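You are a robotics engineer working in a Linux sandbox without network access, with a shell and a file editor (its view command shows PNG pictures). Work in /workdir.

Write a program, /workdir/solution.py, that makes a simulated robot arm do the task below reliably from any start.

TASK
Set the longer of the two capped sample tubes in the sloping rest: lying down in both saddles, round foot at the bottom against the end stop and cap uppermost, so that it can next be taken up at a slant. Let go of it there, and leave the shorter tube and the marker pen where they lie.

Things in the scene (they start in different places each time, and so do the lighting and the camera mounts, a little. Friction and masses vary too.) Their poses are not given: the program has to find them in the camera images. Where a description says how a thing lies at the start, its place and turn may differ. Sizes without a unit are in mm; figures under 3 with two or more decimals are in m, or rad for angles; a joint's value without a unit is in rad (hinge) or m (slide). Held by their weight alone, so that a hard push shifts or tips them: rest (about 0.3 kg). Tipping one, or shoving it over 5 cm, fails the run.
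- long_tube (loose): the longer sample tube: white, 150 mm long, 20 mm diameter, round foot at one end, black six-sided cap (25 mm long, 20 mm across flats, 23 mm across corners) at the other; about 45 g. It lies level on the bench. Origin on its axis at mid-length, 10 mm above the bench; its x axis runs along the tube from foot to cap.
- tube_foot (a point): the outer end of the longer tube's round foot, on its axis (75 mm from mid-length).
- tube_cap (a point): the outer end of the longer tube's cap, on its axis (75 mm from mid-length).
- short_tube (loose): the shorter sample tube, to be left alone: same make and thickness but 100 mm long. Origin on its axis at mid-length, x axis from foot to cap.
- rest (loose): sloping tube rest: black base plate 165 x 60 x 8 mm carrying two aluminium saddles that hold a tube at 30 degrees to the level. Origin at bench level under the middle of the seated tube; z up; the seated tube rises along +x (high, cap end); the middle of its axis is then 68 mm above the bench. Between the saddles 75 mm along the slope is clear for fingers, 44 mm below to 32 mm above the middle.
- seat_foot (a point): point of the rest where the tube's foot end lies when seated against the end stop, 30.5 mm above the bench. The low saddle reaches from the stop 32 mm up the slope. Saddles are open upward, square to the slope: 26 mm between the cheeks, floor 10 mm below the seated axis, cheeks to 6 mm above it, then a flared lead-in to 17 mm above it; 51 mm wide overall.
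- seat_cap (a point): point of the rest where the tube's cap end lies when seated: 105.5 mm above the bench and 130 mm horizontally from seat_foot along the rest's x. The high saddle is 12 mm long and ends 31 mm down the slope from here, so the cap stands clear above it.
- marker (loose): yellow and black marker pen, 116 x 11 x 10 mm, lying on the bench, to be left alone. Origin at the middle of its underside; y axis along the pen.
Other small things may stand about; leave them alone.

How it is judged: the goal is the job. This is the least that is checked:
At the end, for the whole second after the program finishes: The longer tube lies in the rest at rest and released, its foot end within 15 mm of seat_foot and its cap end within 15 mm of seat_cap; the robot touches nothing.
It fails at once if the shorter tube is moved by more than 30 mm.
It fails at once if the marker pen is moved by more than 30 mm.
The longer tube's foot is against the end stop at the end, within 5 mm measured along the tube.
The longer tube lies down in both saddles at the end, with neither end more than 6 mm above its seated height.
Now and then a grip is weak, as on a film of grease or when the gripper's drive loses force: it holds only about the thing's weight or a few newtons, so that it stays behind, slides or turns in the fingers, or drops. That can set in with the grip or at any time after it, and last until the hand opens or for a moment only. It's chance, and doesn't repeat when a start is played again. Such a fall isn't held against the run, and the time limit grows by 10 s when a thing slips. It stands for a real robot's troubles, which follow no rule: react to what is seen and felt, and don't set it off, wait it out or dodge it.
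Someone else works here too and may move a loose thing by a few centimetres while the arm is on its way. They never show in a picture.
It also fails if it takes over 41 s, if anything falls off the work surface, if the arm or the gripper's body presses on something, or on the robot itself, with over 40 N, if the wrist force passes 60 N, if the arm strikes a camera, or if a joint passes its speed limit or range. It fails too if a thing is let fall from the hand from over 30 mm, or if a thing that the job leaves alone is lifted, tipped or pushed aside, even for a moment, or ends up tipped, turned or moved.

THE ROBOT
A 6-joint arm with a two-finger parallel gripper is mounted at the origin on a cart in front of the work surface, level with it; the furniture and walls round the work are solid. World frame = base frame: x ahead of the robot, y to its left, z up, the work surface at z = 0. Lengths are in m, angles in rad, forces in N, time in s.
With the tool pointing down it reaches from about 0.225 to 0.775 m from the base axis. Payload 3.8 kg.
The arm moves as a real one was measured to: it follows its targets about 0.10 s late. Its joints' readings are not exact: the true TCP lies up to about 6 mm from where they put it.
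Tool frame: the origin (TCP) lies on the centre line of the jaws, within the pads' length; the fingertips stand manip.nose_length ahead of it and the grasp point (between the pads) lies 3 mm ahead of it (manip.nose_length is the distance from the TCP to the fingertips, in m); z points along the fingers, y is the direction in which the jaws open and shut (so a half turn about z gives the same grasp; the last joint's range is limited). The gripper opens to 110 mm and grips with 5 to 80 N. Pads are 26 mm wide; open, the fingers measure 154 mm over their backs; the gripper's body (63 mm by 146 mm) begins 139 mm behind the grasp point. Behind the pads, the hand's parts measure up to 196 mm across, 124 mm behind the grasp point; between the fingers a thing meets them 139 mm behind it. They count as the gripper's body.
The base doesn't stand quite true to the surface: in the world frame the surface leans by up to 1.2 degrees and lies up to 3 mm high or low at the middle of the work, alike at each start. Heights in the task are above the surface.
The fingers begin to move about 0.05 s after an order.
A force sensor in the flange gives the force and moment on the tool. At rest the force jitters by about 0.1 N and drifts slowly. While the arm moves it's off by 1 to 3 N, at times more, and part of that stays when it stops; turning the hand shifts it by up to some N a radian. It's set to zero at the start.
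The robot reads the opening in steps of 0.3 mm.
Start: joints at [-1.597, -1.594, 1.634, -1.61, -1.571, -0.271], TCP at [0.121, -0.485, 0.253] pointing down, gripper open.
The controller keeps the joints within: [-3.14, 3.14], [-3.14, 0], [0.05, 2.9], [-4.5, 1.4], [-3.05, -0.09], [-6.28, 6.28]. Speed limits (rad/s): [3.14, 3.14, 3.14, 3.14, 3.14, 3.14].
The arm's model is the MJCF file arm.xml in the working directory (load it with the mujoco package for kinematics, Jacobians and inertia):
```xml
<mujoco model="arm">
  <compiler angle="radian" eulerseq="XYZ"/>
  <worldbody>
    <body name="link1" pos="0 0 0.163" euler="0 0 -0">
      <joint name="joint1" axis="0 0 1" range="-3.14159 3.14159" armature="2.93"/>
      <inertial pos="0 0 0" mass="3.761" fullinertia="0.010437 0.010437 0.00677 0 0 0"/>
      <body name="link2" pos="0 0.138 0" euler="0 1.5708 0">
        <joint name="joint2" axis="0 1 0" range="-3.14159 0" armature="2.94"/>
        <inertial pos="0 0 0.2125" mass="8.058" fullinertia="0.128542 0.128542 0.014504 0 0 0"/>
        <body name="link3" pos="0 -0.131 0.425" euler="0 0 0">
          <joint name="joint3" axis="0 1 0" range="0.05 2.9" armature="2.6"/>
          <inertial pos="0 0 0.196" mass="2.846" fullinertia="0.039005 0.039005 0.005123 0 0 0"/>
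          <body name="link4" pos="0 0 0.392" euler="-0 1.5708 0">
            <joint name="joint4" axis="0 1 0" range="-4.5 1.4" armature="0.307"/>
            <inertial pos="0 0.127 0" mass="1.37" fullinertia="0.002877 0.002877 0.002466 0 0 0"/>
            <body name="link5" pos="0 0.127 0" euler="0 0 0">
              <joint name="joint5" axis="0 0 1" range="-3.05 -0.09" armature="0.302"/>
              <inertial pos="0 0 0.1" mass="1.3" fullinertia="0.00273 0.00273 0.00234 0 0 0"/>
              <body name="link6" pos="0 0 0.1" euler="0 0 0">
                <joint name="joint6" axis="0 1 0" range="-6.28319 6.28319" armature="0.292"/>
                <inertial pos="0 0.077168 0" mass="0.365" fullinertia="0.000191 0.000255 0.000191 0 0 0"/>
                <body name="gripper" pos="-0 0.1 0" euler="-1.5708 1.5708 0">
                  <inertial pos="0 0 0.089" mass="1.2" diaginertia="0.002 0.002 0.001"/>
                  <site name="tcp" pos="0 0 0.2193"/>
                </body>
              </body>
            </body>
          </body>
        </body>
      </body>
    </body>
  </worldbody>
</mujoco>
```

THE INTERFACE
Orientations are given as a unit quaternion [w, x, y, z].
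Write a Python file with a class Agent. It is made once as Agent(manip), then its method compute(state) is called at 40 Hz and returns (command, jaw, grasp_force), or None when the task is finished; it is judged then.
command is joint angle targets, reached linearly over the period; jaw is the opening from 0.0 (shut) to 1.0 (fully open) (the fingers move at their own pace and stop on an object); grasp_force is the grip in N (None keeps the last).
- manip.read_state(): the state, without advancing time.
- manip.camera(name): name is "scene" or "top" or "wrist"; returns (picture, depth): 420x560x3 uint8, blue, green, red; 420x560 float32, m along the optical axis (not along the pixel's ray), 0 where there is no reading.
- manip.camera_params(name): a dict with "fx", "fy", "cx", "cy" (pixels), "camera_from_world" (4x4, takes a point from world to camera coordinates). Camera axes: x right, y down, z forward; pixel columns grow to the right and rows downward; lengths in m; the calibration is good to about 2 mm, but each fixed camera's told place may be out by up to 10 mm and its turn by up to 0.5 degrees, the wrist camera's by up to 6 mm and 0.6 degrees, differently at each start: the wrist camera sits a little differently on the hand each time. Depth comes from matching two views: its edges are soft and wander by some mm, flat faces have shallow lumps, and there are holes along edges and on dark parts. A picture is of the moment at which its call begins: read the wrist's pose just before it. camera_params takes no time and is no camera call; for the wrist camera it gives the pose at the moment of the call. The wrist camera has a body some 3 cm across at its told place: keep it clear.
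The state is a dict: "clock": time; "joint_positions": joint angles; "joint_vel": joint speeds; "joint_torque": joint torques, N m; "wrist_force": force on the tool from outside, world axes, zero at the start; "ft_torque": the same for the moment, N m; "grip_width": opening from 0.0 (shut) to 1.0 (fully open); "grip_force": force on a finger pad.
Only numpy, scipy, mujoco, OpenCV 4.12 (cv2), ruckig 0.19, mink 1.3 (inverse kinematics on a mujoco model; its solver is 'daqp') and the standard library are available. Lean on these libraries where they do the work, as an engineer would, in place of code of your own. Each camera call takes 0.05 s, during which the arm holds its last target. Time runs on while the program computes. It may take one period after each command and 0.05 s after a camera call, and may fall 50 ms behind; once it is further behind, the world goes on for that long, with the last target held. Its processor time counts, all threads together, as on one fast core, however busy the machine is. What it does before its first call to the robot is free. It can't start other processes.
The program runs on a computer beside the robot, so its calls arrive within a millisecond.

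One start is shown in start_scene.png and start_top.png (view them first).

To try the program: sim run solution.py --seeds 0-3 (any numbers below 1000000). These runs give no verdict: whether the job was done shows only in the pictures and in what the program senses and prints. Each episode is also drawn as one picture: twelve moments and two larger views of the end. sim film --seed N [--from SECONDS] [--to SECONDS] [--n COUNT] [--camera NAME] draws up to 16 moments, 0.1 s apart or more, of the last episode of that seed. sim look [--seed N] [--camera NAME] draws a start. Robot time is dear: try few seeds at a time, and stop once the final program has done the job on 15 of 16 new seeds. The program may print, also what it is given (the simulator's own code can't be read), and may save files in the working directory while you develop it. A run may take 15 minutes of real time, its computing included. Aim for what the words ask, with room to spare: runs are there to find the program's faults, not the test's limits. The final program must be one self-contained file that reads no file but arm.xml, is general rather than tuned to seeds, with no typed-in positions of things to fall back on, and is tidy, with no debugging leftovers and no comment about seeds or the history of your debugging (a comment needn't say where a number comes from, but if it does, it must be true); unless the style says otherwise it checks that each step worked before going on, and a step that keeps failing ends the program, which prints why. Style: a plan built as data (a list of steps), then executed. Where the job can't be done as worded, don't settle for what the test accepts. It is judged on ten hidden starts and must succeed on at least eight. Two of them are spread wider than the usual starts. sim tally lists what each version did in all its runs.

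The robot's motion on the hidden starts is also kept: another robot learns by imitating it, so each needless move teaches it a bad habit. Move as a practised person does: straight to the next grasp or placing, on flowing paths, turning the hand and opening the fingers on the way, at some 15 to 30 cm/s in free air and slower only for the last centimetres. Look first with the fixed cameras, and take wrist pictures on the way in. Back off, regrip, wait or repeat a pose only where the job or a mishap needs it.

View /workdir/start_scene.png

View /workdir/start_top.png

```bash
cd /workdir; ls -la; sim --help; sim run --help; nproc; python -V; python -c "import matplotlib"
```

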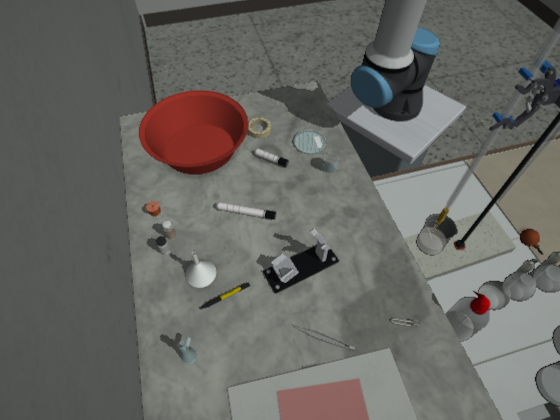

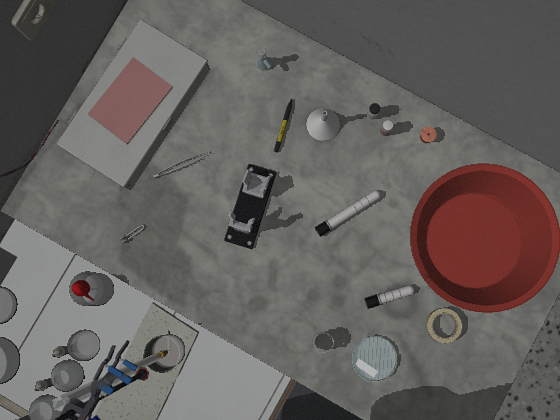

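```text
total 628
drwxr-xr-x  3 agent agent   4096 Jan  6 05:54 .
drwxr-xr-x 23 root  root    4096 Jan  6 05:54 ..
-rw-r--r--  1 agent agent   1907 Jan  1  1970 arm.xml
drwxr-xr-x  2 agent agent   4096 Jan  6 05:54 pics
-rw-r--r--  1 agent agent 272941 Jan  1  1970 start_scene.png
-rw-r--r--  1 agent agent 348434 Jan  1  1970 start_top.png
usage: sim [-h] {run,look,film,tally} ...

positional arguments:
  {run,look,film,tally}

options:
  -h, --help            show this help message and exit
usage: sim run [-h] [--seeds SEEDS] [--film] program

positional arguments:
  program

options:
  -h, --help     show this help message and exit
  --seeds SEEDS
  --film
4
Python 3.13.15
Traceback (most recent call last):
  File "<string>", line 1, in <module>
    import matplotlib
ModuleNotFoundError: No module named 'matplotlib'
```

```bash
cd /workdir; sim look --help; sim film --help; mkdir -p dev; cat > dev/cap.py <<'E'
import numpy as np, pickle, time, os, glob
class Agent:
    def __init__(s, manip):
        s.m=manip
    def compute(s, st):
        d={'state':st}
        for n in ('top','scene','wrist'):
            p=s.m.camera_params(n); im,de=s.m.camera(n)
            d[n]=(im,de,p)
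        k=len(glob.glob('/workdir/dev/cap_*.pkl'))
        pickle.dump(d,open(f'/workdir/dev/cap_{k}.pkl','wb'))
        if k==0:
            print(st, s.m.nose_length, dir(s.m))
            for n in ('top','scene','wrist'): print(n,d[n][2])
        return None
E
time sim run dev/cap.py --seeds 0-7; ls dev pics
```

```text
usage: sim look [-h] [--seed SEED] [--camera CAMERA]

options:
  -h, --help       show this help message and exit
  --seed SEED
  --camera CAMERA
usage: sim film [-h] [--seed SEED] [--from START] [--to STOP] [--n N]
                [--camera CAMERA]

options:
  -h, --help       show this help message and exit
  --seed SEED
  --from START
  --to STOP
  --n N
  --camera CAMERA
seed 0: ran (1.45 s)
  peaks (forces smoothed over 0.04 s; joint_speed as a share of its limit): {'wrist_N': 0.03, 'joint_speed': 0.0}
seed 1: ran (1.45 s)
  peaks (forces smoothed over 0.04 s; joint_speed as a share of its limit): {'wrist_N': 0.03, 'joint_speed': 0.0}
seed 2: ran (1.45 s)
  peaks (forces smoothed over 0.04 s; joint_speed as a share of its limit): {'wrist_N': 0.03, 'joint_speed': 0.0}
  printed:
    {'clock': 0.0, 'joint_positions': array([-1.597284, -1.594296,  1.633812, -1.610304, -1.570812, -0.271284]), 'joint_vel': array([-8.62726480e-05, -8.13692708e-05,  8.20351247e-04, -9.77438483e-04,
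            9.88659055e-04, -1.07089442e-03]), 'joint_torque': array([ -0.53425755, -22.64224117, -24.6112216 ,  -2.89479096,
            -0.04674555,  -0.02636581]), 'wrist_force': array([0., 0., 0.]), 'ft_torque': array([-0.00010369,  0.00098126,  0.00073996]), 'grip_force': 0.0, 'grip_width': 1.0004886877828056} 0.022 ['Unreachable', '__class__', '__delattr__', '__dict__', '__dir__', '__doc__', '__eq__', '__format__', '__ge__', '__getattribute__', '__getstate__', '__gt__', '__hash__', '__init__', '__init_subclass__', '__le__', '__lt__', '__module__', '__ne__', '__new__', '__reduce__', '__reduce_ex__', '__repr__', '__setattr__', '__sizeof__', '__str__', '__subclasshook__', '__weakref__', 'camera', 'camera_params', 'nose_length', 'read_state']
    top {'fx': 702.6961062644269, 'fy': 702.6961062644269, 'cx': 284.62163426899735, 'cy': 214.62308500545558, 'camera_from_world': array([[-0.0297746 , -0.99930726, -0.02232665,  0.09820721],
           [-0.99363235,  0.03201903, -0.10802561,  0.58776514],
           [ 0.10866565,  0.01896806, -0.99389737,  1.36296698],
           [ 0.        ,  0.        ,  0.        ,  1.        ]])}
    scene {'fx': 386.80747852365107, 'fy': 386.80747852365107, 'cx': 278.21801357517677, 'cy': 212.15164542924697, 'camera_from_world': array([[-0.67415893,  0.73850647,  0.01085963,  0.34189688],
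           [ 0.62446362,  0.57778116, -0.52556076, -0.35885675],
           [-0.39440451, -0.34753004, -0.85068676,  1.17011988],
           [ 0.        ,  0.        ,  0.        ,  1.        ]])}
    wrist {'fx': 465.73862905590016, 'fy': 465.73862905590016, 'cx': 278.19773303088806, 'cy': 211.23543391145844, 'camera_from_world': array([[-9.69759264e-01, -2.44063066e-01, -4.36431751e-04,
            -9.35368574e-03],
           [-2.36759489e-01,  9.40302057e-01,  2.44493324e-01,
             4.53544701e-01],
           [-5.92614124e-02,  2.37202995e-01, -9.69650878e-01,
             5.81070836e-01],
           [ 0.00000000e+00,  0.00000000e+00,  0.00000000e+00,
             1.00000000e+00]])}
seed 3: ran (1.45 s)
  peaks (forces smoothed over 0.04 s; joint_speed as a share of its limit): {'wrist_N': 0.03, 'joint_speed': 0.0}
seed 4: ran (1.45 s)
  peaks (forces smoothed over 0.04 s; joint_speed as a share of its limit): {'wrist_N': 0.03, 'joint_speed': 0.0}
seed 5: ran (1.45 s)
  peaks (forces smoothed over 0.04 s; joint_speed as a share of its limit): {'wrist_N': 0.03, 'joint_speed': 0.0}
seed 6: ran (1.45 s)
  peaks (forces smoothed over 0.04 s; joint_speed as a share of its limit): {'wrist_N': 0.03, 'joint_speed': 0.0}
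seed 7: ran (1.45 s)
  peaks (forces smoothed over 0.04 s; joint_speed as a share of its limit): {'wrist_N': 0.03, 'joint_speed': 0.0}
8 run
dev:
cap.py
cap_0.pkl
cap_1.pkl
cap_2.pkl
cap_3.pkl
cap_4.pkl
cap_5.pkl
cap_6.pkl
cap_7.pkl

pics:

real	0m28.362s
user	0m0.068s
sys	0m0.009s
```

```bash
cd /workdir; cat > dev/v.py <<'E'
import pickle,cv2,numpy as np
D=[pickle.load(open(f'dev/cap_{k}.pkl','rb')) for k in range(8)]
for n in ('top','scene'):
    ims=[d[n][0] for d in D]
    cv2.imwrite(f'dev/{n}.png',np.vstack([np.hstack(ims[i:i+3]+[ims[0]*0]*(3-len(ims[i:i+3]))) for i in (0,3,6)]))
for d in D:
    for n in ('top','scene','wrist'):
        T=np.linalg.inv(d[n][2]['camera_from_world']); print(n,T[:3,3].round(3),T[:3,2].round(2),round(d[n][2]['fx']),end=' | ')
    print()
cv2.imwrite('dev/wrist.png',np.hstack([D[0]['wrist'][0],D[1]['wrist'][0]]))
E
python dev/v.py
```

View /workdir/dev/top.png

View /workdir/dev/scene.png

View /workdir/dev/wrist.png

```text
top [0.439 0.053 1.42 ] [ 0.11  0.02 -0.99] 703 | scene [0.916 0.361 0.803] [-0.39 -0.35 -0.85] 387 | wrist [ 0.133 -0.567  0.453] [-0.06  0.24 -0.97] 466 | 
top [0.45  0.063 1.387] [ 0.09  0.01 -1.  ] 703 | scene [0.94  0.378 0.798] [-0.39 -0.34 -0.86] 387 | wrist [ 0.133 -0.567  0.453] [-0.06  0.24 -0.97] 466 | 
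top [0.454 0.053 1.415] [ 0.09  0.02 -1.  ] 703 | scene [0.927 0.374 0.808] [-0.41 -0.34 -0.85] 387 | wrist [ 0.133 -0.567  0.453] [-0.06  0.24 -0.97] 466 | 
top [0.455 0.072 1.395] [ 0.11  0.01 -0.99] 703 | scene [0.922 0.359 0.799] [-0.42 -0.35 -0.84] 387 | wrist [ 0.133 -0.567  0.453] [-0.06  0.24 -0.97] 466 | 
top [0.453 0.061 1.382] [ 0.11  0.01 -0.99] 703 | scene [0.933 0.383 0.823] [-0.39 -0.36 -0.85] 387 | wrist [ 0.133 -0.567  0.453] [-0.06  0.24 -0.97] 466 | 
top [0.428 0.06  1.413] [ 0.12  0.01 -0.99] 703 | scene [0.931 0.389 0.799] [-0.39 -0.37 -0.84] 387 | wrist [ 0.133 -0.567  0.453] [-0.06  0.24 -0.97] 466 | 
top [0.434 0.042 1.417] [ 0.11  0.02 -0.99] 703 | scene [0.94  0.39  0.824] [-0.4  -0.36 -0.84] 387 | wrist [ 0.133 -0.567  0.453] [-0.06  0.24 -0.97] 466 | 
top [0.45  0.07  1.385] [ 0.1  -0.01 -1.  ] 703 | scene [0.907 0.369 0.793] [-0.39 -0.37 -0.84] 387 | wrist [ 0.133 -0.567  0.453] [-0.06  0.24 -0.97] 466 |
```

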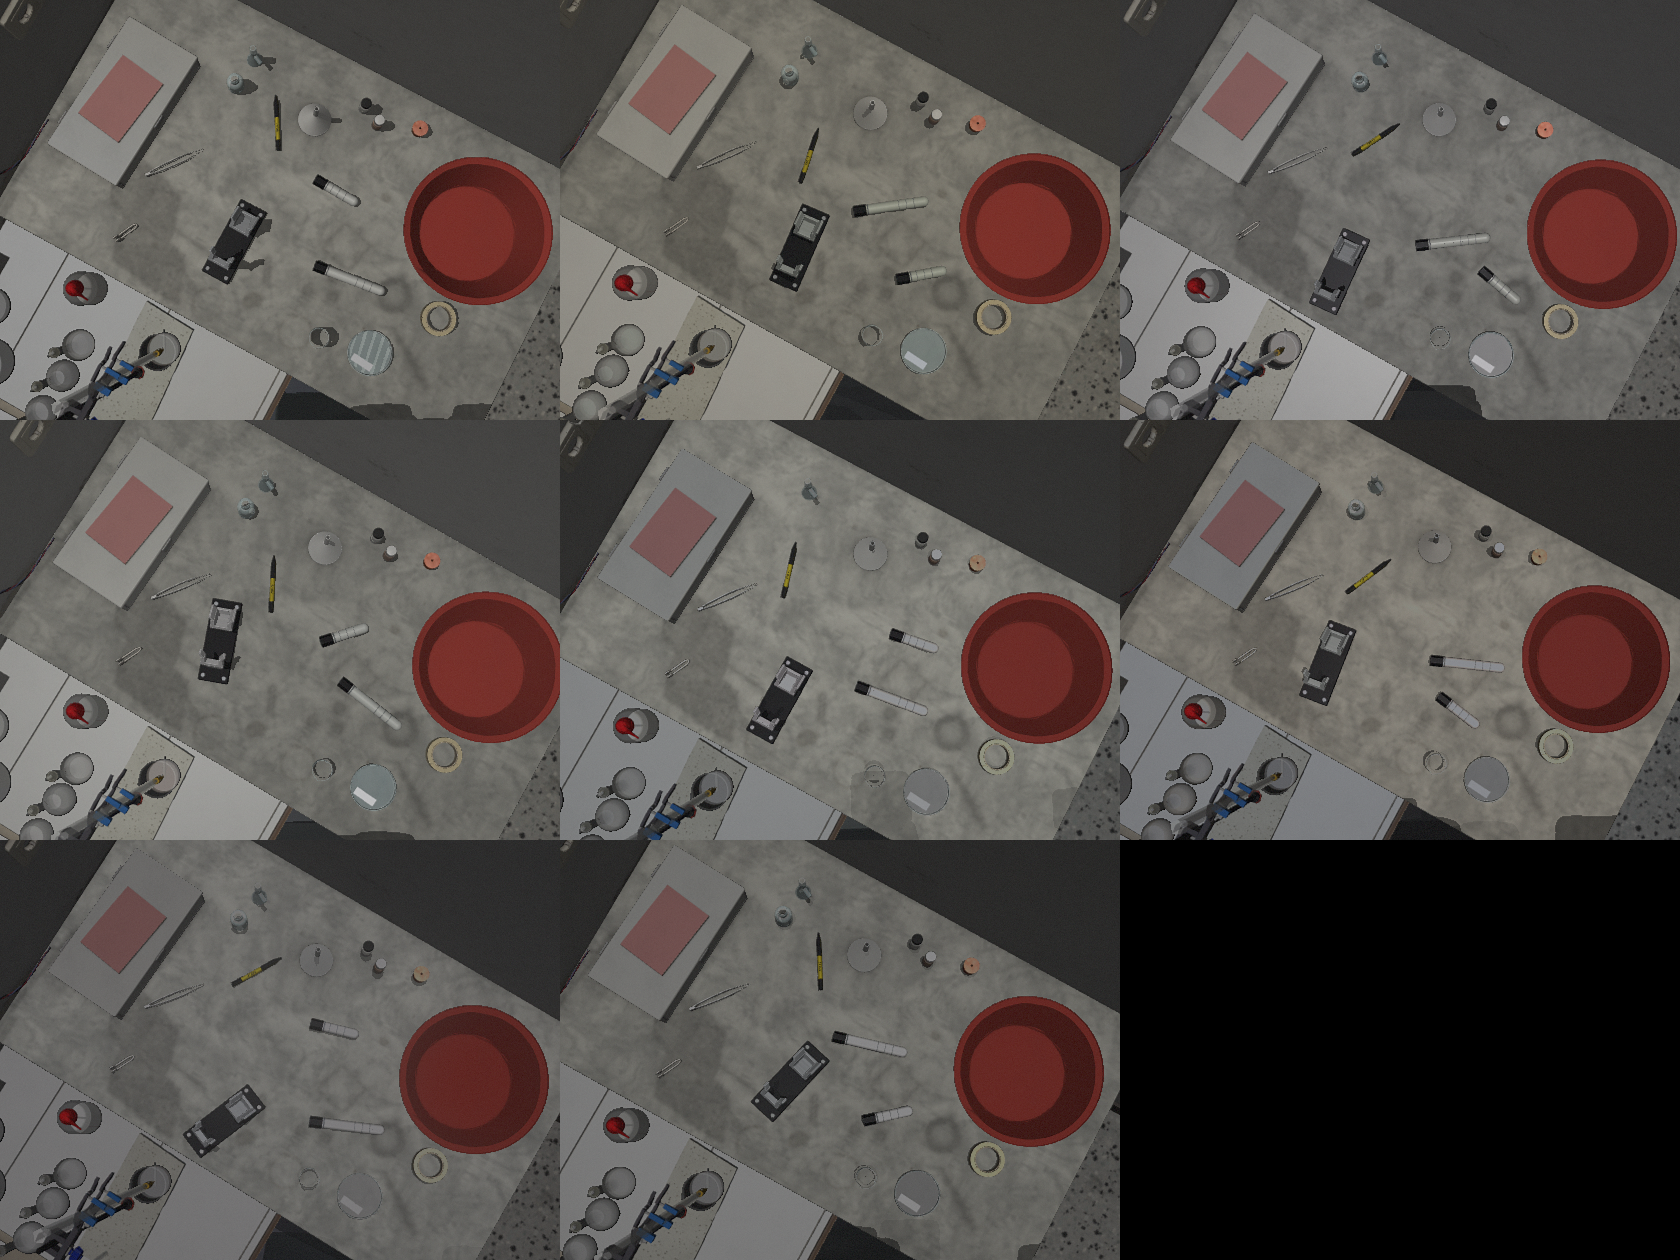

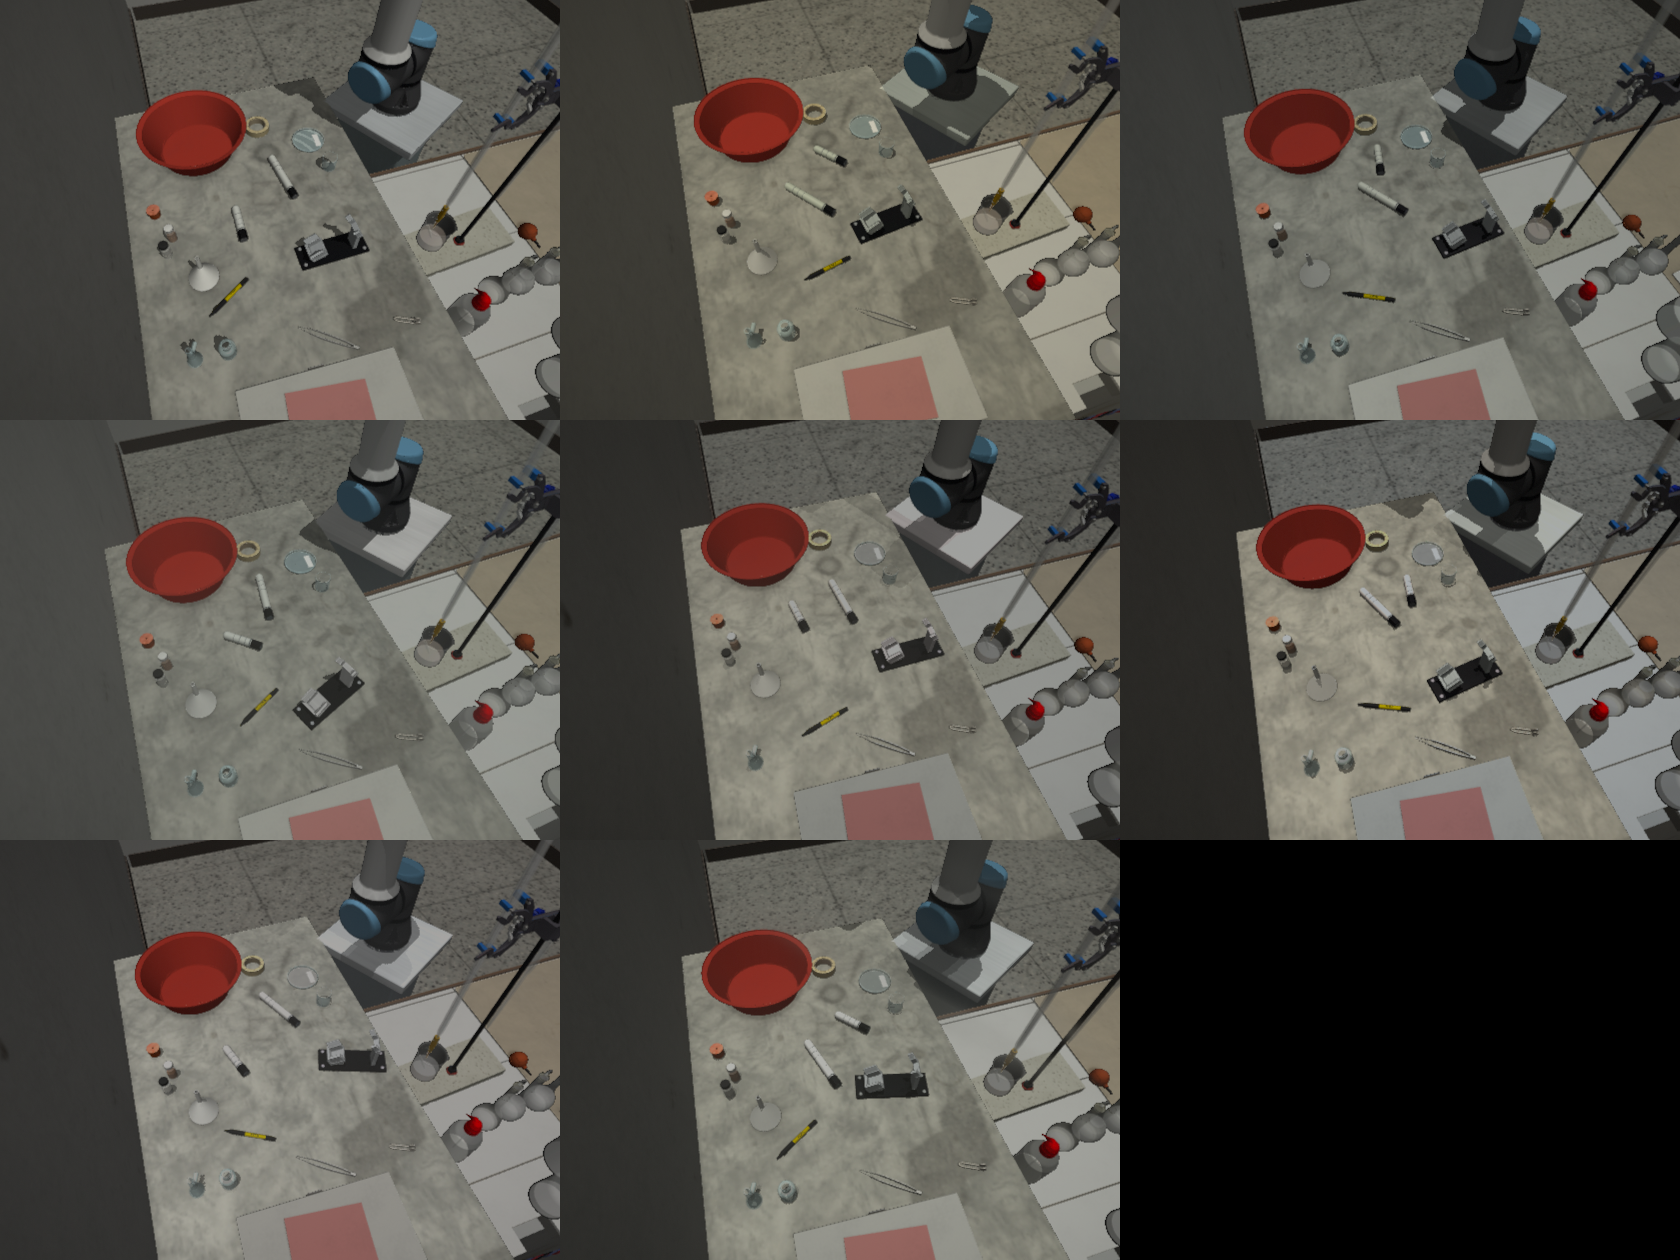

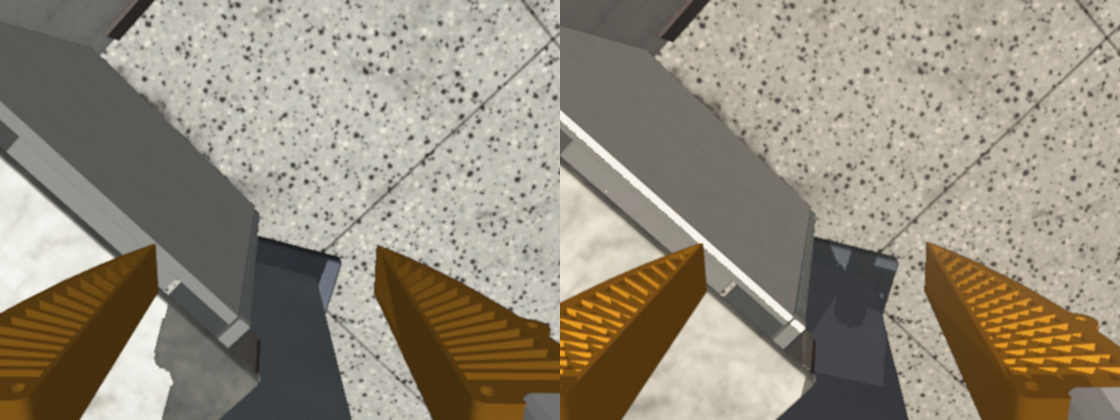

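```bash
cd /workdir; cat > dev/v2.py <<'E'
import pickle,cv2,numpy as np,mujoco
np.set_printoptions(precision=4,suppress=True)
D=[pickle.load(open(f'dev/cap_{k}.pkl','rb')) for k in range(8)]
def cloud(de,p):
    v,u=np.mgrid[:420,:560]
    P=np.dstack([(u-p['cx'])/p['fx']*de,(v-p['cy'])/p['fy']*de,de])
    T=np.linalg.inv(p['camera_from_world']); return P@T[:3,:3].T+T[:3,3]
rows=[]
for k in (0,6):
  r=[]
  for n in ('top','scene','wrist'):
    im,de,p=D[k][n]; W=cloud(de,p)
    if n!='wrist':
        m=(de>0)&(abs(W[...,2])<.02)&(W[...,0]>.3)&(W[...,0]<.7)&(abs(W[...,1])<.3)
        A=np.c_[W[m][:,:2],np.ones(m.sum())]; z=W[m][:,2]; s=np.ones(len(z),bool)
        for i in range(5):
            c=np.linalg.lstsq(A[s],z[s],rcond=None)[0]; e=z-A@c; s=abs(e)<2.5*e[s].std()
        print(n,c,e[s].std(), c@[.5,0,1])
        h=W[...,2]-W[...,:2]@c[:2]-c[2]
        g=np.clip((h+.01)/.06*255,0,255)
    else: g=np.clip(de/.5*255,0,255)
    g=cv2.applyColorMap(g.astype(np.uint8),cv2.COLORMAP_TURBO); g[de==0]=0; r.append(g)
  rows.append(np.hstack(r))
cv2.imwrite('dev/o.png',np.vstack(rows))
m=mujoco.MjModel.from_xml_path('arm.xml'); d=mujoco.MjData(m)
for k in range(3):
  d.qpos[:]=D[k]['state']['joint_positions']; mujoco.mj_forward(m,d)
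  T=np.eye(4); T[:3,:3]=d.site_xmat[0].reshape(3,3); T[:3,3]=d.site_xpos[0]
  print(T); print(np.linalg.inv(T)@np.linalg.inv(D[k]['wrist'][2]['camera_from_world']))
  print({a:b for a,b in D[k]['wrist'][2].items() if len(a)==2})
cv2.imwrite('dev/o2.png',np.vstack([cv2.resize(D[k]['top'][0][160:320,170:420],None,fx=5,fy=5,interpolation=cv2.INTER_CUBIC) for k in (0,3)]))
E
python dev/v2.py
```

View /workdir/dev/o.png

View /workdir/dev/o2.png

```text
top [ 0.0178  0.0135 -0.0079] 0.003980811072596833 0.0010464992094105386
scene [ 0.0125  0.0193 -0.0209] 0.00186817214261968 -0.014626229490694215
top [ 0.0119  0.0059 -0.0034] 0.004095264457167788 0.0025760476160405286
scene [ 0.0154  0.0145 -0.0081] 0.0020815519119761717 -0.00043162667615834465
[[-0.2424  0.9702 -0.      0.1212]
 [ 0.9702  0.2424  0.     -0.4851]
 [ 0.     -0.     -1.      0.2531]
 [ 0.      0.      0.      1.    ]]
[[-0.0018  0.9697  0.2445 -0.0819]
 [-1.     -0.0018 -0.     -0.0085]
 [ 0.0004 -0.2445  0.9697 -0.1995]
 [ 0.      0.      0.      1.    ]]
{'fx': 465.73862905590016, 'fy': 465.73862905590016, 'cx': 278.19773303088806, 'cy': 211.23543391145844}
[[-0.2424  0.9702 -0.      0.1212]
 [ 0.9702  0.2424  0.     -0.4851]
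 [ 0.      0.     -1.      0.2531]
 [ 0.      0.      0.      1.    ]]
[[-0.0018  0.9697  0.2445 -0.0819]
 [-1.     -0.0018 -0.     -0.0085]
 [ 0.0004 -0.2445  0.9697 -0.1995]
 [ 0.      0.      0.      1.    ]]
{'fx': 465.73862905590016, 'fy': 465.73862905590016, 'cx': 278.19773303088806, 'cy': 211.23543391145844}
[[-0.2424  0.9702  0.      0.1212]
 [ 0.9702  0.2424  0.     -0.4851]
 [ 0.      0.     -1.      0.2531]
 [ 0.      0.      0.      1.    ]]
[[-0.0018  0.9696  0.2445 -0.0819]
 [-1.     -0.0018 -0.     -0.0085]
 [ 0.0004 -0.2445  0.9697 -0.1995]
 [ 0.      0.      0.      1.    ]]
{'fx': 465.73862905590016, 'fy': 465.73862905590016, 'cx': 278.19773303088806, 'cy': 211.23543391145844}
```

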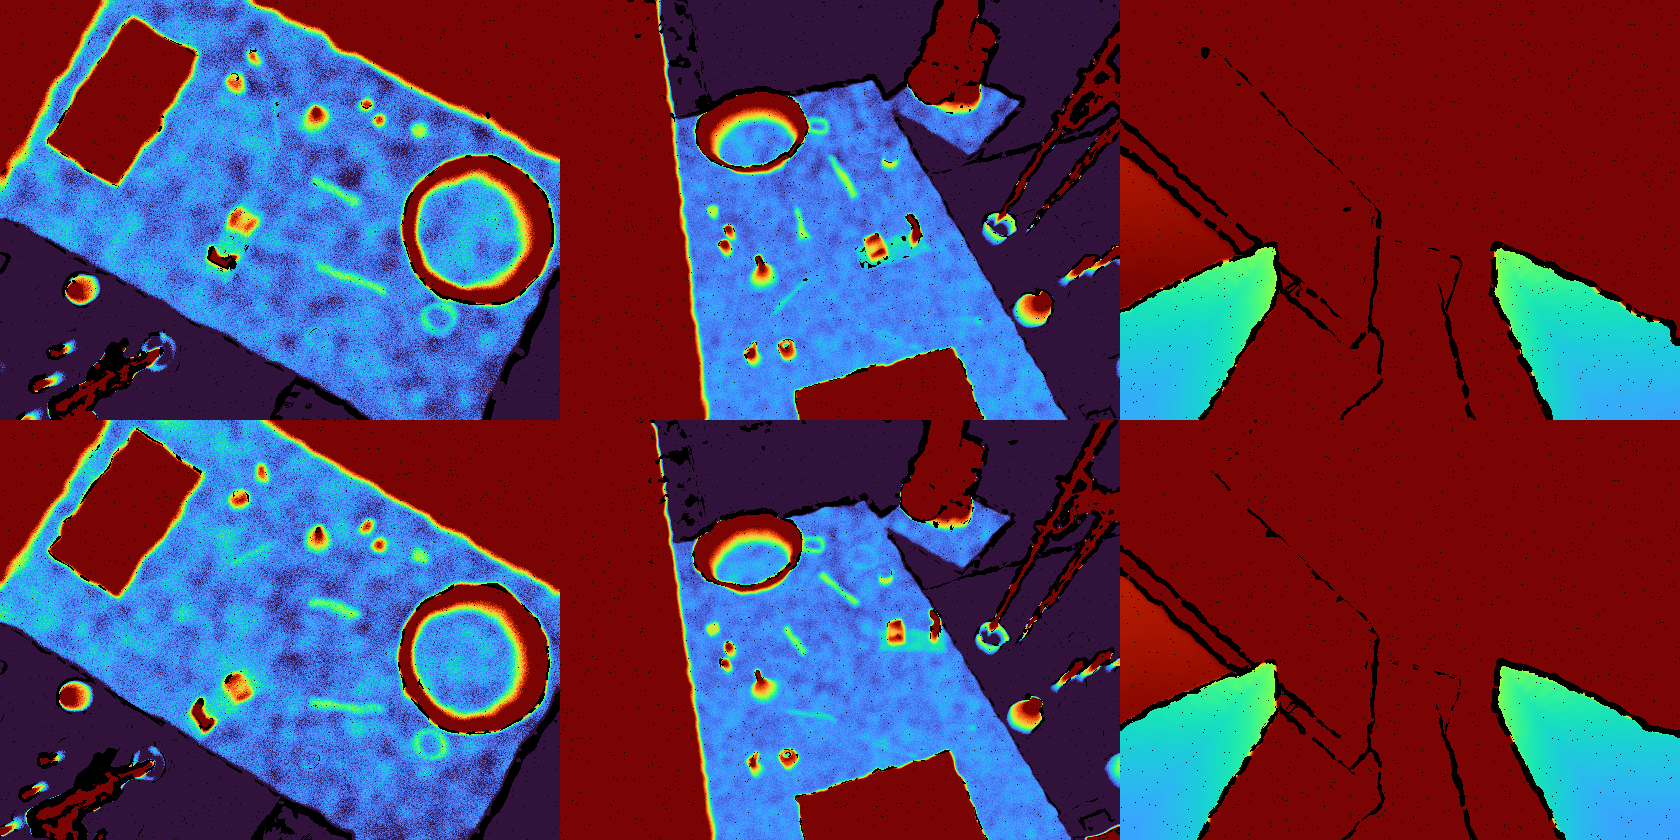

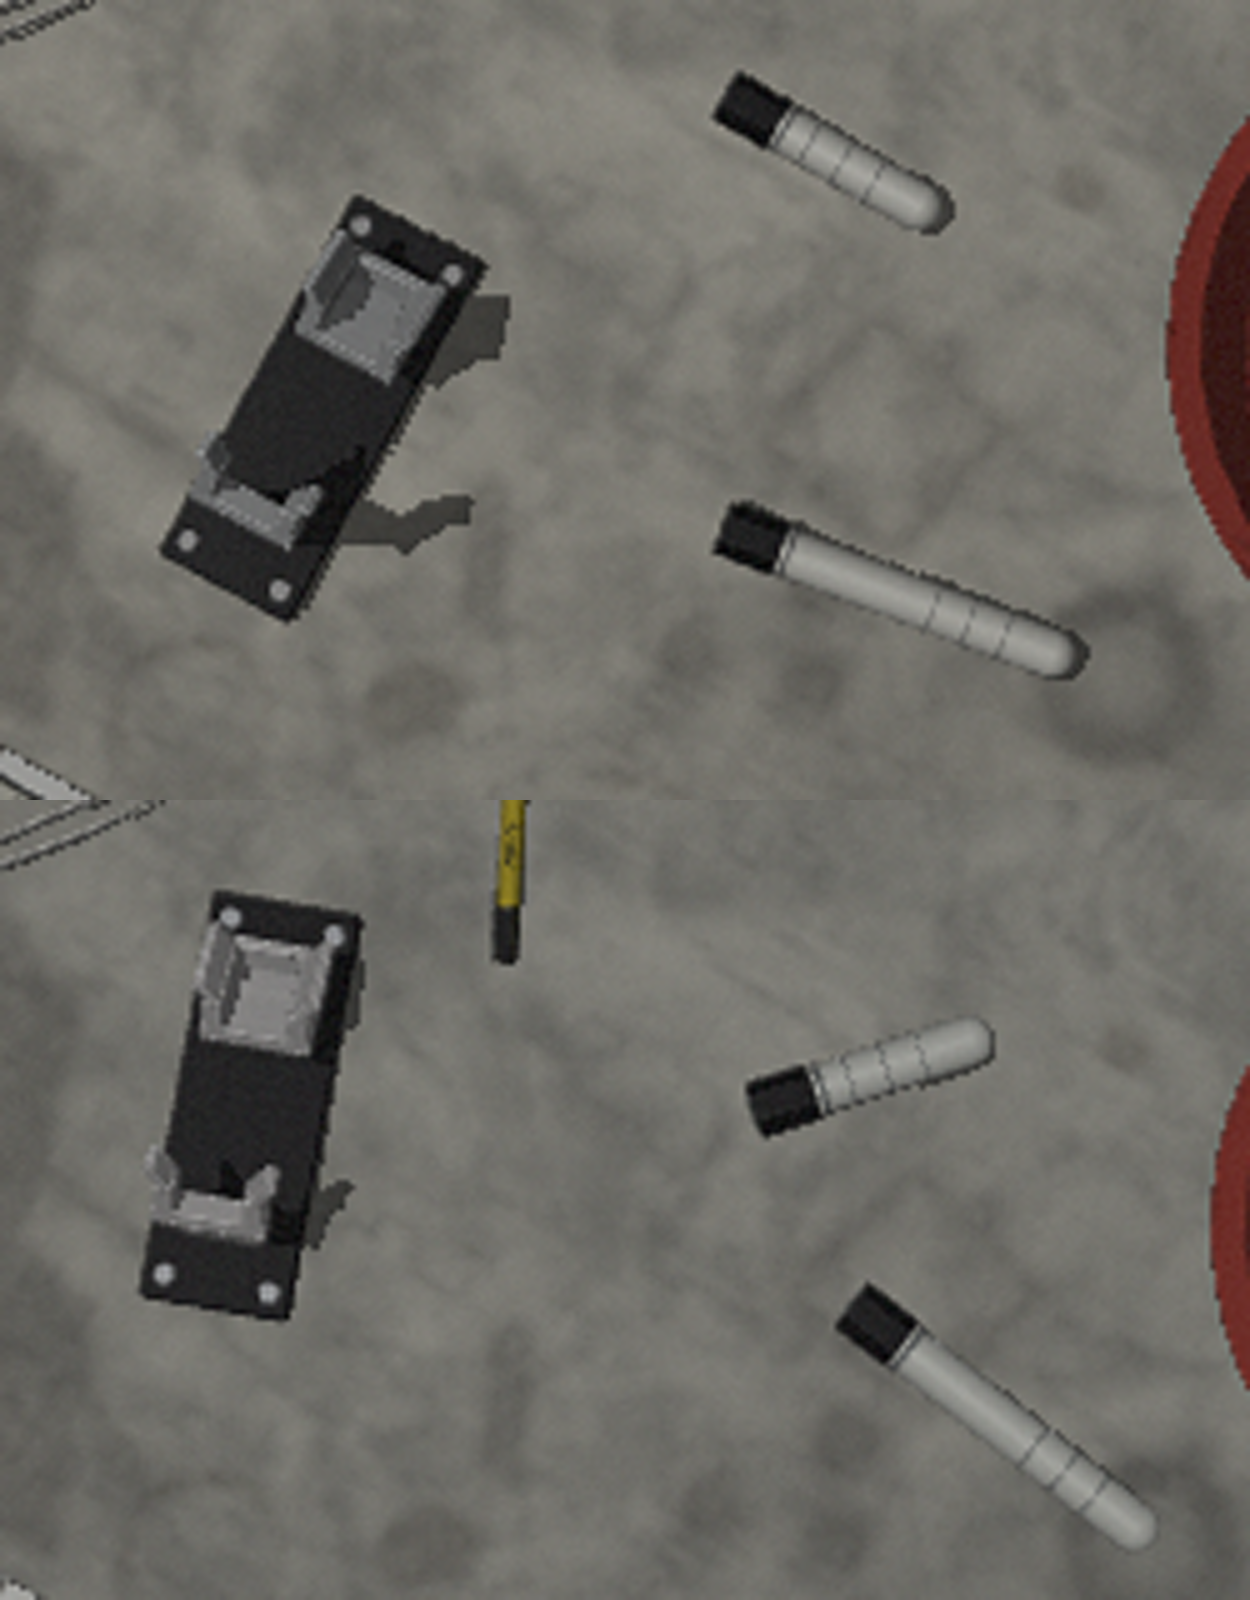

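```bash
cd /workdir; cat > dev/v3.py <<'E'
import pickle,cv2,numpy as np,mujoco
np.set_printoptions(precision=4,suppress=True)
D=[pickle.load(open(f'dev/cap_{k}.pkl','rb')) for k in range(8)]
m=mujoco.MjModel.from_xml_path('arm.xml'); d=mujoco.MjData(m)
def cloud(de,p,T):
    v,u=np.mgrid[:420,:560]
    P=np.dstack([(u-p['cx'])/p['fx']*de,(v-p['cy'])/p['fy']*de,de])
    return P@T[:3,:3].T+T[:3,3]
o=[]
for k in range(8):
  d.qpos[:]=D[k]['state']['joint_positions']; mujoco.mj_forward(m,d)
  T=np.eye(4); T[:3,:3]=d.site_xmat[0].reshape(3,3); T[:3,3]=d.site_xpos[0]
  im,de,p=D[k]['wrist']; X=np.linalg.inv(T)@np.linalg.inv(p['camera_from_world'])
  P=cloud(de,p,X)[(de>0)&(de<.27)]
  if k<3:
    c=np.zeros((700,1500,3),np.uint8)
    for x,y,z in P*5000:
        for a,b in ((y+500,z+500),(x+1250,z+500)):
            if 0<=a<1500 and 0<=b<700: c[int(b),int(a)]=(255,255,0) if y>0 else (0,255,255)
    for a in (500-275,500+275,1250,1250-65,1250+65): c[:,a]=(0,0,255)
    c[500]=c[610]=(0,0,255)
    o.append(c)
cv2.imwrite('dev/o.png',np.vstack(o[:2]))
cv2.imwrite('dev/o2.png',np.vstack([cv2.resize(D[k]['wrist'][0][225:300,100:440],None,fx=3,fy=3,interpolation=cv2.INTER_CUBIC) for k in range(8)]))
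for k in (0,):
  im,de,p=D[k]['top']; W=cloud(de,p,np.linalg.inv(p['camera_from_world']))
  for n,(u,v) in dict(bowlrim=(408,232),rest=(235,240),tube=(350,278),tube2=(337,190),box=(130,100),funnel=(316,115),beaker=(322,335),stand=(110,375),stand2=(160,355)).items(): 
     w=W[v-3:v+4,u-3:u+4].reshape(-1,3); w=w[w[:,2]<1]; print(n,np.median(w,0),w[:,2].max())
E
python dev/v3.py
```

View /workdir/dev/o.png

View /workdir/dev/o2.png

```text
bowlrim [ 0.5449 -0.1558  0.0732] 0.08187390818404672
rest [0.5446 0.1817 0.0118] 0.018419302258494863
tube [ 0.4615 -0.0461  0.0136] 0.02504768045909911
tube2 [ 0.6389 -0.0266  0.0166] 0.02501045249277367
box [0.8213 0.3756 0.0805] 0.087734780709535
funnel [0.7837 0.0117 0.0591] 0.07455295851973887
beaker [0.3502 0.0132 0.0001] 0.005038243645007601
stand [0.3326 0.3194 0.4396] 0.4547322549134324
stand2 [0.319  0.3352 0.0041] 0.09150612598254848
```

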